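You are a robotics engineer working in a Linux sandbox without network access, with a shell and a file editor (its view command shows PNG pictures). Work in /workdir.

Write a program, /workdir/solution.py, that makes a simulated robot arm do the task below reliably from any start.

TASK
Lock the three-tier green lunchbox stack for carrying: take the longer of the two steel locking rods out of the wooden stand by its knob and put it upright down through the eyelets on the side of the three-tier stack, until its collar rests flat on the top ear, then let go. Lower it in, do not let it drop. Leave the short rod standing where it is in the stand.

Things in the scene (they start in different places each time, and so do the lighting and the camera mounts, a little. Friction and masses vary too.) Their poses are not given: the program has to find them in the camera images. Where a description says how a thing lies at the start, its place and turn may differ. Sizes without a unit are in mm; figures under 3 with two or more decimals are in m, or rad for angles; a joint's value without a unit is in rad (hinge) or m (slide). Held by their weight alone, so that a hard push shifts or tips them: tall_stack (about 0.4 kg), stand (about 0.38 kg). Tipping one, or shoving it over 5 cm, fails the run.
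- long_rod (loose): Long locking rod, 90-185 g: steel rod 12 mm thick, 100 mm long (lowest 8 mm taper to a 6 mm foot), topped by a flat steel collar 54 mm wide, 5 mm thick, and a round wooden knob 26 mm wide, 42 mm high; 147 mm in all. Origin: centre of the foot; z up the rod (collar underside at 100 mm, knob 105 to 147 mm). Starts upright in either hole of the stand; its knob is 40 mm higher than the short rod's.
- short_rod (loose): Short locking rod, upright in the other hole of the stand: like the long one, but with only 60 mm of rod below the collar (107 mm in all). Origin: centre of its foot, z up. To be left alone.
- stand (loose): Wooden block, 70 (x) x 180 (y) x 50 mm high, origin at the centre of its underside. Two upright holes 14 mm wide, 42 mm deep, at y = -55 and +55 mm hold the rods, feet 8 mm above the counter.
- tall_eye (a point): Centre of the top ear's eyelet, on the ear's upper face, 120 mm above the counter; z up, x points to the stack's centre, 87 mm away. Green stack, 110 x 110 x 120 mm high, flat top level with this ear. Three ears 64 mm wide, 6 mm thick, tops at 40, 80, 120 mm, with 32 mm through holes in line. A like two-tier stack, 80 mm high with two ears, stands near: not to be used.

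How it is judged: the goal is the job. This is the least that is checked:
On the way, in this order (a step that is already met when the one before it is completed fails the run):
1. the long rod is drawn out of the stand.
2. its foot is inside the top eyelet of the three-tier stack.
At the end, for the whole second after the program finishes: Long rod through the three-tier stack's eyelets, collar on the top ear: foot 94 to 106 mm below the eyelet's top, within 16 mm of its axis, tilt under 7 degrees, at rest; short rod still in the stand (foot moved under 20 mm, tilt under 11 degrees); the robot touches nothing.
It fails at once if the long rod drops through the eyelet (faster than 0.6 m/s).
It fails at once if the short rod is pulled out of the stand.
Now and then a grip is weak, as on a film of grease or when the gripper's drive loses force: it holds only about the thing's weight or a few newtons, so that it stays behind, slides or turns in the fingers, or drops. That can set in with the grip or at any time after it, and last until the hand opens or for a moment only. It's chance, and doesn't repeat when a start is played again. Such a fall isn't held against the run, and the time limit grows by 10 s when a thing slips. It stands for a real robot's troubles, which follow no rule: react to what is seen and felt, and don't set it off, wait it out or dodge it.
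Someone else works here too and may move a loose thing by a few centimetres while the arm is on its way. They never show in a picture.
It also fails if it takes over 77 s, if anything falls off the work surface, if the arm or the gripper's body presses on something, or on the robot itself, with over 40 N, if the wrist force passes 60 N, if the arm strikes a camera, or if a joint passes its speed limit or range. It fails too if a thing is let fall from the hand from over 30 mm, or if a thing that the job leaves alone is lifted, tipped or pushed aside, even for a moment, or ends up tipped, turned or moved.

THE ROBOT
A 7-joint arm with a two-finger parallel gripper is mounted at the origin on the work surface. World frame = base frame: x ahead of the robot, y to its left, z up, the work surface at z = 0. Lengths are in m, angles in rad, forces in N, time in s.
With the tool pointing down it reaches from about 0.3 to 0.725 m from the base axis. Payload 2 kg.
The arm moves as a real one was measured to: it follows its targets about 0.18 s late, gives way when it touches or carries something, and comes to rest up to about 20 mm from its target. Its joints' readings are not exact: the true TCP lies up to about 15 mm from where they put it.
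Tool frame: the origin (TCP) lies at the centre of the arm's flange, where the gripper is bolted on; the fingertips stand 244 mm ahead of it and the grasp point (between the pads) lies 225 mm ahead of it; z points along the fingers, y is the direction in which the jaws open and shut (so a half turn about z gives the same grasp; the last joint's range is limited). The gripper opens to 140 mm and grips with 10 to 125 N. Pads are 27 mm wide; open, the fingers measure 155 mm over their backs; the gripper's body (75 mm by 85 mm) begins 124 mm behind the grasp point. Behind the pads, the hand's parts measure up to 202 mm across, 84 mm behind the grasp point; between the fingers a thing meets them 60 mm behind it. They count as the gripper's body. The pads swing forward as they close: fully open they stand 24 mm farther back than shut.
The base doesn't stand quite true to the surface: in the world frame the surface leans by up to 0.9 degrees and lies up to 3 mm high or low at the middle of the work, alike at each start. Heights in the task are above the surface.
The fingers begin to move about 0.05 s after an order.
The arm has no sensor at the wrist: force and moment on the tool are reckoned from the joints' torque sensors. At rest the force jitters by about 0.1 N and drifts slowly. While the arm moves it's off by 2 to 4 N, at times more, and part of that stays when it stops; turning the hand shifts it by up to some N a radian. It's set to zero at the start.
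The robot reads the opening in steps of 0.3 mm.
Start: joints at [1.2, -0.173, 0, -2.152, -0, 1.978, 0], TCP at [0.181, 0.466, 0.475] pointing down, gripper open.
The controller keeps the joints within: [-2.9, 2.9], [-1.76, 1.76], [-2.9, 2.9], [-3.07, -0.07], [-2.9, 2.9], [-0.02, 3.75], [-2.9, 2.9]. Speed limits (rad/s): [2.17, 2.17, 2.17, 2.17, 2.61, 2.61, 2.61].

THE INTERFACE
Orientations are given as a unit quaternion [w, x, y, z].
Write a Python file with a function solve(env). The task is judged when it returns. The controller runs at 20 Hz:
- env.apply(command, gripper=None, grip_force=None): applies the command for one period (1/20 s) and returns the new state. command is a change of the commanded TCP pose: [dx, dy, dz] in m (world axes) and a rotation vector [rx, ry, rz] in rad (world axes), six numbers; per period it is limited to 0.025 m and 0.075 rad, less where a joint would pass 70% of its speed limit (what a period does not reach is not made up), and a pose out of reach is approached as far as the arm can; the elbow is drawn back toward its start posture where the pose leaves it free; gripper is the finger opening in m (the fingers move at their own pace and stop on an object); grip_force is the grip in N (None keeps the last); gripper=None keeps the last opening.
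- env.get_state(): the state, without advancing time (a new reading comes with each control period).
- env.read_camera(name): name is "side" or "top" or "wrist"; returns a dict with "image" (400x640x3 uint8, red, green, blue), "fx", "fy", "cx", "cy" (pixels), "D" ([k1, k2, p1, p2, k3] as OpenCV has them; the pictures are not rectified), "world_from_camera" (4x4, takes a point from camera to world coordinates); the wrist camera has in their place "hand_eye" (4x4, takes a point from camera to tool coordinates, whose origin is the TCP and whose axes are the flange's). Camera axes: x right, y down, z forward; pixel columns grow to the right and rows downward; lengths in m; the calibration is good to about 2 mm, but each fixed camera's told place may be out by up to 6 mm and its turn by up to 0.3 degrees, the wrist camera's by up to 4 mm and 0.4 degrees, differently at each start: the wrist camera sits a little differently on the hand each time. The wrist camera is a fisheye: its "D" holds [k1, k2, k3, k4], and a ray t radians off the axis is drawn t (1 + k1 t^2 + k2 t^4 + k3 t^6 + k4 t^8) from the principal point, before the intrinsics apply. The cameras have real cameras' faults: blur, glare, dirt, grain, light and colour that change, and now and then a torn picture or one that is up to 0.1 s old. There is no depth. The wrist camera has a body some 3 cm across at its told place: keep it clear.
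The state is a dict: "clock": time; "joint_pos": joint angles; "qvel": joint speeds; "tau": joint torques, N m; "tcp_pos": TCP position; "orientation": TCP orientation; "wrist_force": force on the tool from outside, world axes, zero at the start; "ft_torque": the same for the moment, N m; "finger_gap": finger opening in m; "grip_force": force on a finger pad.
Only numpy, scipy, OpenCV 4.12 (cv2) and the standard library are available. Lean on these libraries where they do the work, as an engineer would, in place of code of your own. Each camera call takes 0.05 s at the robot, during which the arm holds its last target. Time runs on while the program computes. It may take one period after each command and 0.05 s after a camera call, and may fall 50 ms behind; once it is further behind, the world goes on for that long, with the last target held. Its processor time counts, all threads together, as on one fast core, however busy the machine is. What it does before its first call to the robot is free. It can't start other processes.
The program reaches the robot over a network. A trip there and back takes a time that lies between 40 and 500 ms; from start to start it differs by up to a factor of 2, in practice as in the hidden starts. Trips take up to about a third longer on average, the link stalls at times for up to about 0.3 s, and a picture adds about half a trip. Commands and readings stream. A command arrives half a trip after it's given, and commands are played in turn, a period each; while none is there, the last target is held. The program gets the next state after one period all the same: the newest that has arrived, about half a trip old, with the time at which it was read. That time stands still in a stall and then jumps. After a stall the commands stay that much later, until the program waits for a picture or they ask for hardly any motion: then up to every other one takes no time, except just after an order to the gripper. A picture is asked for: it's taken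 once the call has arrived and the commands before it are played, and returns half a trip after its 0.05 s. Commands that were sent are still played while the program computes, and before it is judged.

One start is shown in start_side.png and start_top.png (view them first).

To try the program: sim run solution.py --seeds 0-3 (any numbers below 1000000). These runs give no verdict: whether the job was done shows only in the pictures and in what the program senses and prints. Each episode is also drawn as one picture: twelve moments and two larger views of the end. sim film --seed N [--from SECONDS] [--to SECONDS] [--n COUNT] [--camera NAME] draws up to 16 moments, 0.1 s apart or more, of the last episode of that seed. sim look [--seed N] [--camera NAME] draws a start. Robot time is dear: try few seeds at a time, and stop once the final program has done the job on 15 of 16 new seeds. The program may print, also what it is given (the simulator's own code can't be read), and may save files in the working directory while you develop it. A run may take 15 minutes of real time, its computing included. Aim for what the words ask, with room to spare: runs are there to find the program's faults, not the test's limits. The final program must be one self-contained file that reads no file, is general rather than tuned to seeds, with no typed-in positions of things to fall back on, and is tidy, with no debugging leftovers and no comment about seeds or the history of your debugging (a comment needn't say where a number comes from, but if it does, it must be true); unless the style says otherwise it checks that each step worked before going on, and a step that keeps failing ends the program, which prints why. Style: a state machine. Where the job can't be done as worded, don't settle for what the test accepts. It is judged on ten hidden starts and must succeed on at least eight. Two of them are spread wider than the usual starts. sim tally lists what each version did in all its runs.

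```bash
cd /workdir; ls -la; sim --help; nproc; python3 -V
```

View /workdir/start_side.png

View /workdir/start_top.png

```text
total 628
drwxr-xr-x  3 agent agent   4096 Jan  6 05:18 .
drwxr-xr-x 23 root  root    4096 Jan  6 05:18 ..
drwxr-xr-x  2 agent agent   4096 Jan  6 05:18 pics
-rw-r--r--  1 agent agent 310282 Jan  1  1970 start_side.png
-rw-r--r--  1 agent agent 318396 Jan  1  1970 start_top.png
usage: sim [-h] {run,look,film,tally} ...

positional arguments:
  {run,look,film,tally}

options:
  -h, --help            show this help message and exit
4
Python 3.13.15
```

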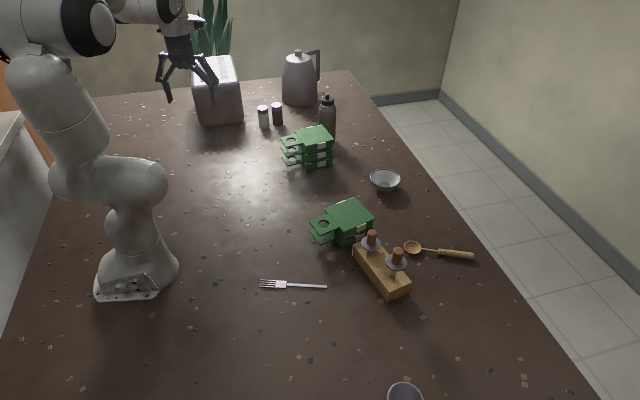

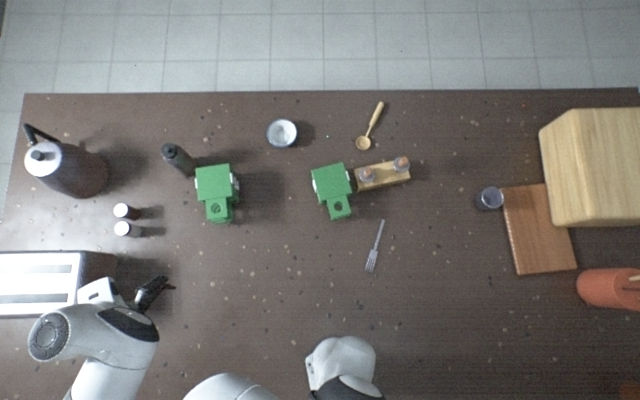

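```bash
cd /workdir; for c in run look film tally; do sim $c --help; done; sim tally; ls pics; python3 -c "import cv2,scipy,numpy;print(cv2.__version__,scipy.__version__,numpy.__version__)"; pip list 2>/dev/null
```

```bash
cd /workdir; time sim look --seed 1; sim look --seed 1 --camera wrist; ls pics
```

```text
usage: sim run [-h] [--seeds SEEDS] [--film] program

positional arguments:
  program

options:
  -h, --help     show this help message and exit
  --seeds SEEDS
  --film
usage: sim look [-h] [--seed SEED] [--camera CAMERA]

options:
  -h, --help       show this help message and exit
  --seed SEED
  --camera CAMERA
usage: sim film [-h] [--seed SEED] [--from START] [--to STOP] [--n N]
                [--camera CAMERA]

options:
  -h, --help       show this help message and exit
  --seed SEED
  --from START
  --to STOP
  --n N
  --camera CAMERA
usage: sim tally [-h] [program]

positional arguments:
  program

options:
  -h, --help  show this help message and exit
no runs yet
4.12.0 1.16.1 2.3.5
```

```text
picture: /workdir/pics/look_1.png
picture: /workdir/pics/look_2.png
look_1.png
look_2.png

real	0m2.692s
user	0m0.026s
sys	0m0.000s
```

View /workdir/pics/look_1.png

View /workdir/pics/look_2.png

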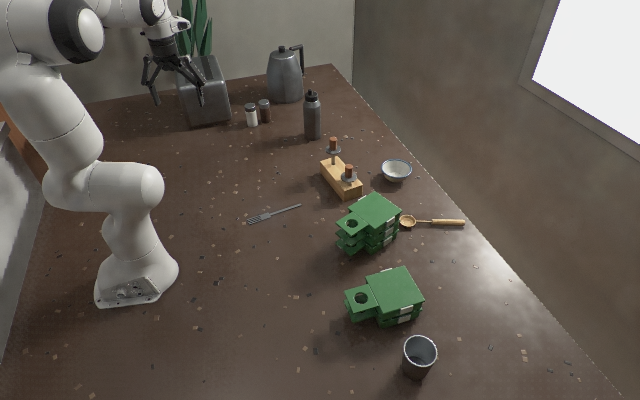

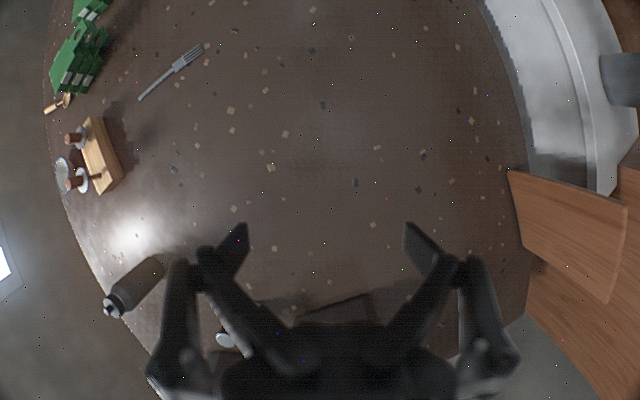

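```bash
cd /workdir; mkdir -p dev d; cat > dev/probe0.py <<'E'
import numpy as np, pickle, time
def solve(env):
    out={}
    s=env.get_state(); print(s)
    for n in ("top","side","wrist"):
        c=env.read_camera(n); out[n]=c
        print(n,{k:(np.round(v,4) if k!='image' else 0) for k,v in c.items()}, env.get_state()['clock'])
    out['s']=s
    for i in range(5): print(env.apply([0]*6)['clock'])
    pickle.dump(out,open('d/p0_%d.pkl'%int(time.time()*1000),'wb'))
E
sim run dev/probe0.py --seeds 0-1; ls d
for s in 2 3 4 5 6 7 8 9 10 11 12 13; do sim look --seed $s --camera top; done
```

```text
seed 0: ran (3.2 s)
  peaks (forces smoothed over 0.04 s; joint_speed as a share of its limit): {'wrist_N': 0.06, 'joint_speed': 0.0}
  printed:
    {'clock': 0.0, 'joint_pos': array([ 1.19999854e+00, -1.68219537e-01,  2.80572515e-06, -2.15214828e+00,
            3.31710094e-08,  1.97838634e+00,  2.63989620e-06]), 'qvel': array([-0.00294766, -0.00107952, -0.00258648, -0.00052288,  0.00126437,
            0.00469629,  0.0003437 ]), 'tau': array([-1.94254549e-01, -2.61590131e+01, -4.13956326e-01,  2.45293122e+01,
            6.52019149e-01,  2.74670147e+00,  1.89107541e-02]), 'tcp_pos': array([0.18141358, 0.46662522, 0.47229084]), 'orientation': array([ 0.00156492,  0.82533283,  0.56463975, -0.00228704]), 'wrist_force': array([0., 0., 0.]), 'ft_torque': array([-0.00159525, -0.00103186, -0.0023995 ]), 'grip_force': 0.0, 'finger_gap': 0.14005800000000002}
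    top {'image': 0, 'fx': np.float64(365.2889), 'fy': np.float64(365.2889), 'cx': np.float64(319.5), 'cy': np.float64(199.5), 'D': array([-0.05,  0.06,  0.  ,  0.  ,  0.  ]), 'world_from_camera': array([[-0.0237, -0.976 ,  0.2165,  0.2614],
           [-0.9997,  0.0217, -0.0115,  0.0293],
           [ 0.0066, -0.2167, -0.9762,  1.231 ],
           [ 0.    ,  0.    ,  0.    ,  1.    ]])} 0.35
    side {'image': 0, 'fx': np.float64(386.4222), 'fy': np.float64(386.5611), 'cx': np.float64(321.1), 'cy': np.float64(199.5778), 'D': array([ 0.0087, -0.0566, -0.0004,  0.0001,  0.0376]), 'world_from_camera': array([[ 0.9534, -0.2058,  0.2208,  0.2632],
           [-0.3018, -0.6465,  0.7007, -0.7802],
           [-0.0014, -0.7346, -0.6784,  0.867 ],
           [ 0.    ,  0.    ,  0.    ,  1.    ]])} 0.85
    wrist {'image': 0, 'fx': np.float64(247.428), 'fy': np.float64(247.496), 'cx': np.float64(318.264), 'cy': np.float64(201.052), 'D': array([-0.0237,  0.0026, -0.002 ,  0.0001]), 'hand_eye': array([[-1.00e-04,  9.71e-01,  2.39e-01, -7.90e-02],
           [-1.00e+00, -1.00e-04, -2.00e-04,  9.70e-03],
           [-2.00e-04, -2.39e-01,  9.71e-01,  1.92e-02],
           [ 0.00e+00,  0.00e+00,  0.00e+00,  1.00e+00]])} 1.35
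    1.4
    1.45
    1.5
    1.55
    1.6
seed 1: ran (3.18 s)
  peaks (forces smoothed over 0.04 s; joint_speed as a share of its limit): {'wrist_N': 0.06, 'joint_speed': 0.0}
  printed:
    {'clock': 0.0, 'joint_pos': array([ 1.20000033e+00, -1.68217892e-01,  3.02421235e-07, -2.15215007e+00,
            5.40239878e-07,  1.97839109e+00, -9.08076373e-07]), 'qvel': array([-2.52702752e-03, -1.12773451e-05,  2.90144049e-03,  1.96553716e-03,
            1.62544330e-03,  2.51289685e-03,  1.16778457e-03]), 'tau': array([-1.93148601e-01, -2.61507838e+01, -4.10000201e-01,  2.45391082e+01,
            6.59349707e-01,  2.74986210e+00,  1.87819054e-02]), 'tcp_pos': array([0.18141407, 0.46662547, 0.47228959]), 'orientation': array([ 0.00156418,  0.82533207,  0.56464085, -0.00228675]), 'wrist_force': array([0., 0., 0.]), 'ft_torque': array([ 0.00236785, -0.00541754,  0.00160283]), 'grip_force': 0.0, 'finger_gap': 0.14005800000000002}
    top {'image': 0, 'fx': np.float64(365.2889), 'fy': np.float64(365.2889), 'cx': np.float64(319.5), 'cy': np.float64(199.5), 'D': array([-0.05,  0.06,  0.  ,  0.  ,  0.  ]), 'world_from_camera': array([[-3.8100e-02, -9.7390e-01,  2.2380e-01,  2.4410e-01],
           [-9.9930e-01,  3.7400e-02, -7.6000e-03,  4.0100e-02],
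           [-1.0000e-03, -2.2390e-01, -9.7460e-01,  1.2522e+00],
           [ 0.0000e+00,  0.0000e+00,  0.0000e+00,  1.0000e+00]])} 0.35
    side {'image': 0, 'fx': np.float64(386.4222), 'fy': np.float64(386.5611), 'cx': np.float64(321.1), 'cy': np.float64(199.5778), 'D': array([ 0.0087, -0.0566, -0.0004,  0.0001,  0.0376]), 'world_from_camera': array([[ 0.9455, -0.2422,  0.2176,  0.2629],
           [-0.3244, -0.6438,  0.693 , -0.7658],
           [-0.0277, -0.7258, -0.6873,  0.8813],
           [ 0.    ,  0.    ,  0.    ,  1.    ]])} 0.8417
    wrist {'image': 0, 'fx': np.float64(247.428), 'fy': np.float64(247.496), 'cx': np.float64(318.264), 'cy': np.float64(201.052), 'D': array([-0.0237,  0.0026, -0.002 ,  0.0001]), 'hand_eye': array([[-1.00e-04,  9.71e-01,  2.39e-01, -7.90e-02],
           [-1.00e+00, -1.00e-04, -2.00e-04,  9.70e-03],
           [-2.00e-04, -2.39e-01,  9.71e-01,  1.93e-02],
           [ 0.00e+00,  0.00e+00,  0.00e+00,  1.00e+00]])} 1.3333
    1.3833
    1.425
    1.4833
    1.5333
    1.5833
seed 0 drawn, picture: /workdir/pics/film_2_0.png
seed 1 drawn, picture: /workdir/pics/film_2_1.png
2 run
p0_1799212741509.pkl
p0_1799212742224.pkl
picture: /workdir/pics/look_3.png
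picture: /workdir/pics/look_4.png
picture: /workdir/pics/look_5.png
picture: /workdir/pics/look_6.png
picture: /workdir/pics/look_7.png
picture: /workdir/pics/look_8.png
picture: /workdir/pics/look_9.png
picture: /workdir/pics/look_10.png
picture: /workdir/pics/look_11.png
picture: /workdir/pics/look_12.png
picture: /workdir/pics/look_13.png
picture: /workdir/pics/look_14.png
```

```bash
cd /workdir; python3 -c "
import cv2,numpy as np
im=[cv2.imread(f'pics/look_{i}.png') for i in range(3,15)]
cv2.imwrite('d/m.png',np.vstack([np.hstack(im[i:i+3]) for i in range(0,12,3)]))"
```

View /workdir/d/m.png

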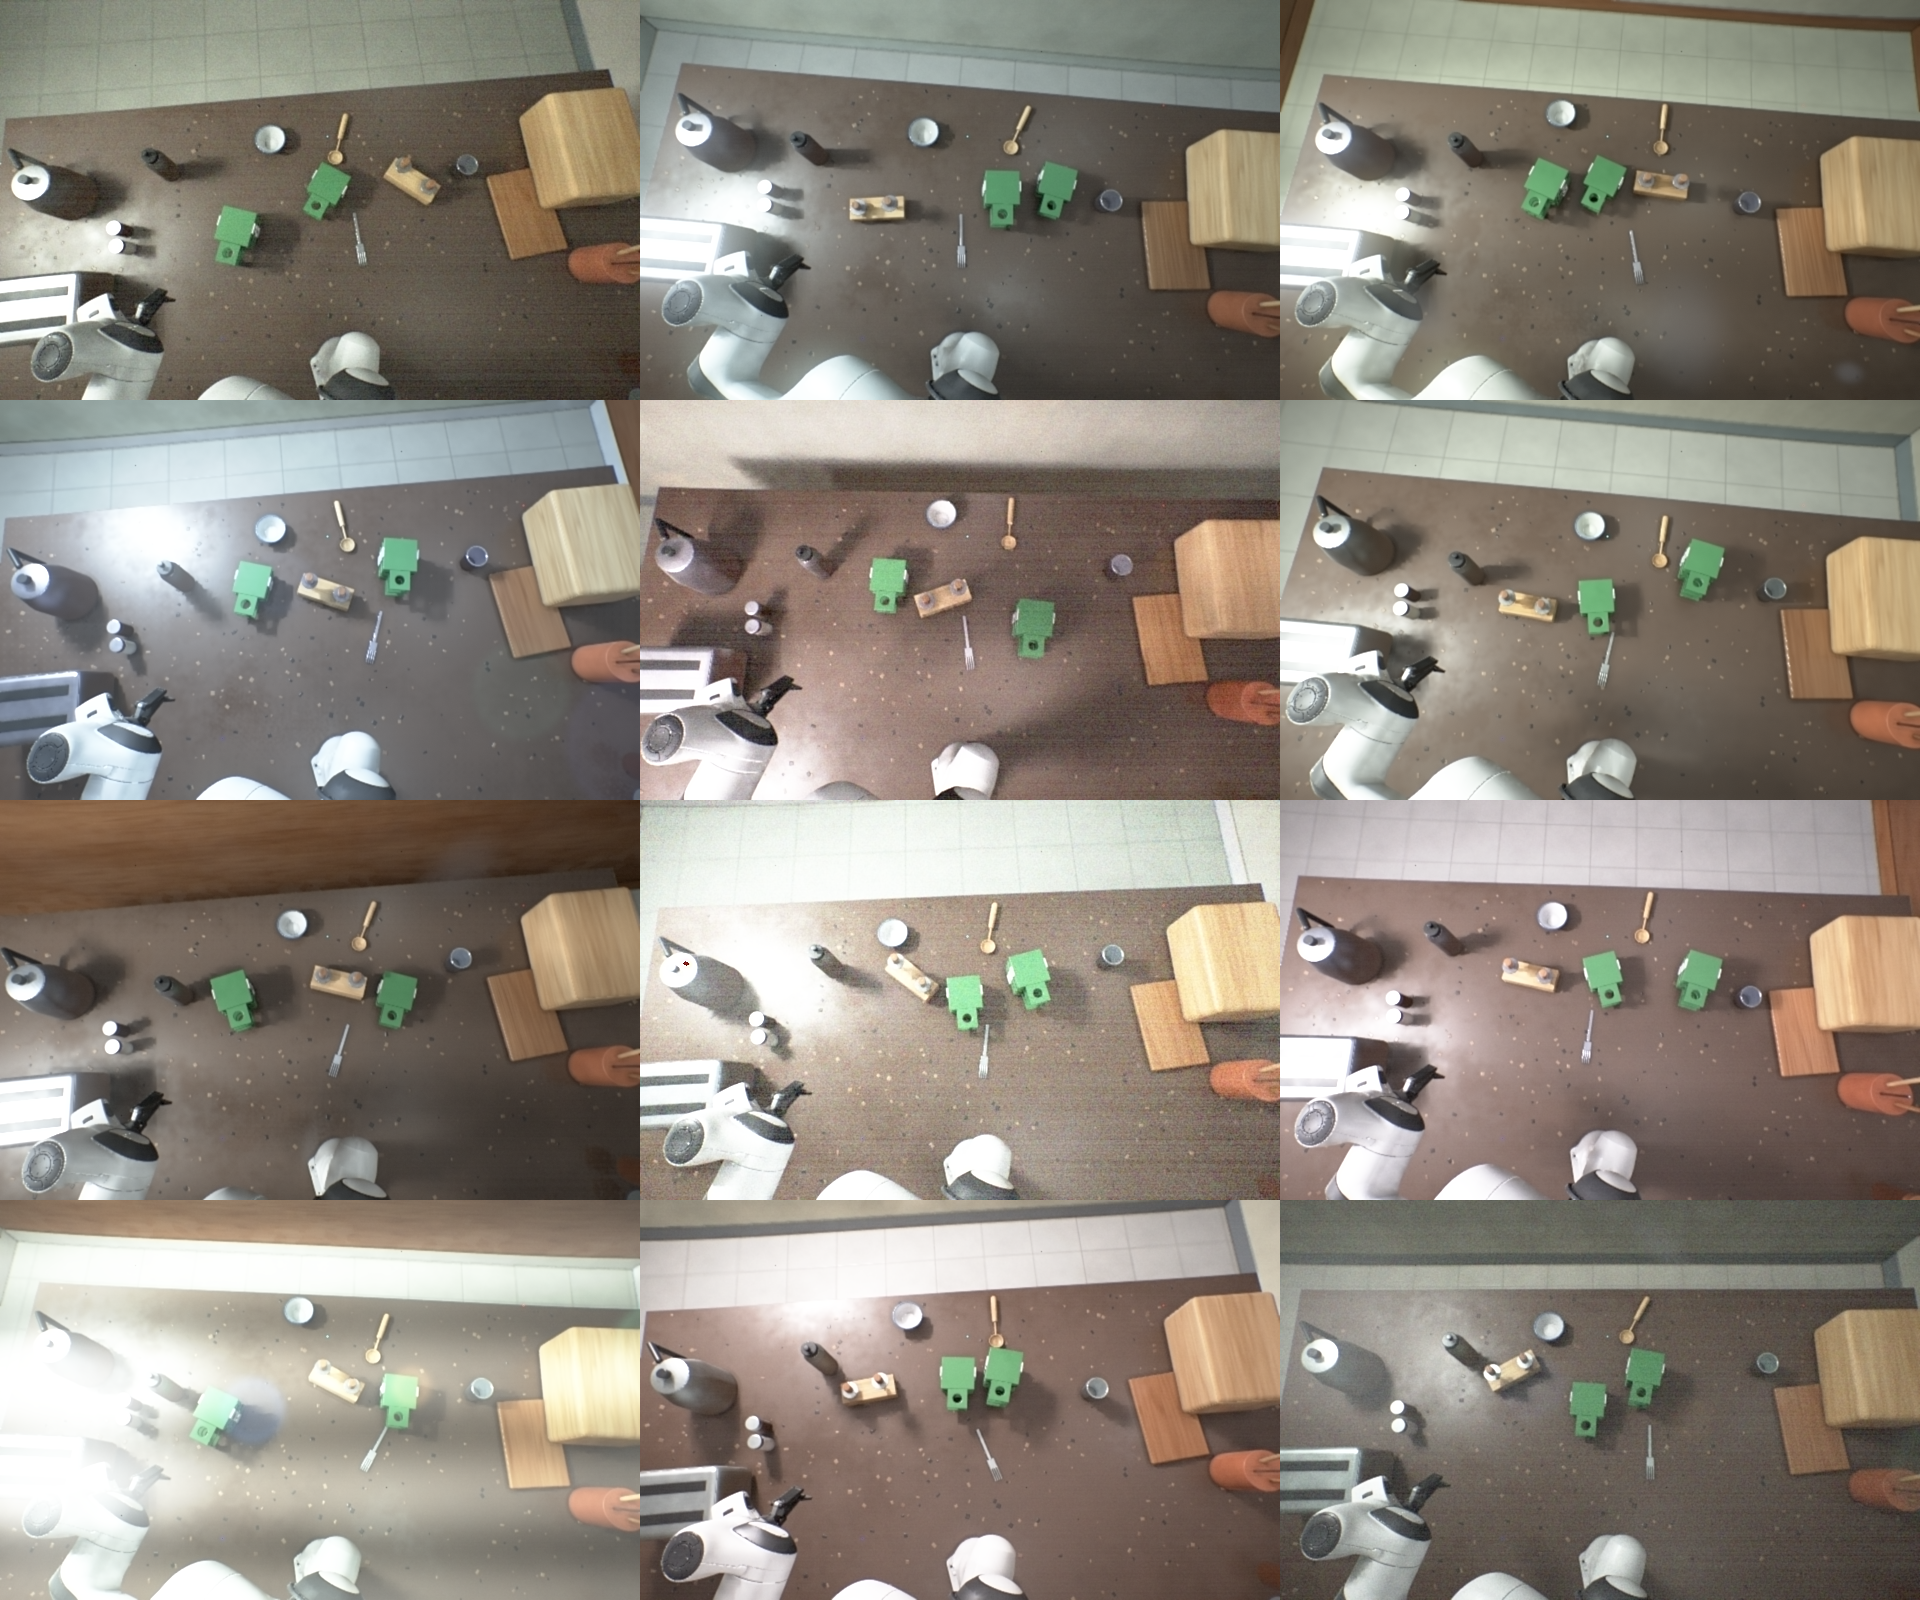

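```bash
cd /workdir; cat > dev/t.py <<'E'
import pickle,glob,cv2,numpy as np
fs=sorted(glob.glob('d/p0_*'))
rows=[]
for f in fs:
    o=pickle.load(open(f,'rb'))
    print(o['top']['world_from_camera'][:3,3])
    a=o['top']['image'][100:260,170:430];b=o['side']['image'][110:340,260:440]
    rows.append(np.hstack([cv2.resize(a,None,fx=4,fy=4,interpolation=cv2.INTER_CUBIC),cv2.resize(b,(500,640),interpolation=cv2.INTER_CUBIC)]))
cv2.imwrite('d/m.png',np.vstack(rows)[...,::-1])
E
python3 dev/t.py
```

View /workdir/d/m.png

```text
[0.24414516 0.04007635 1.25216152]
[0.26142963 0.02932163 1.23101156]
```

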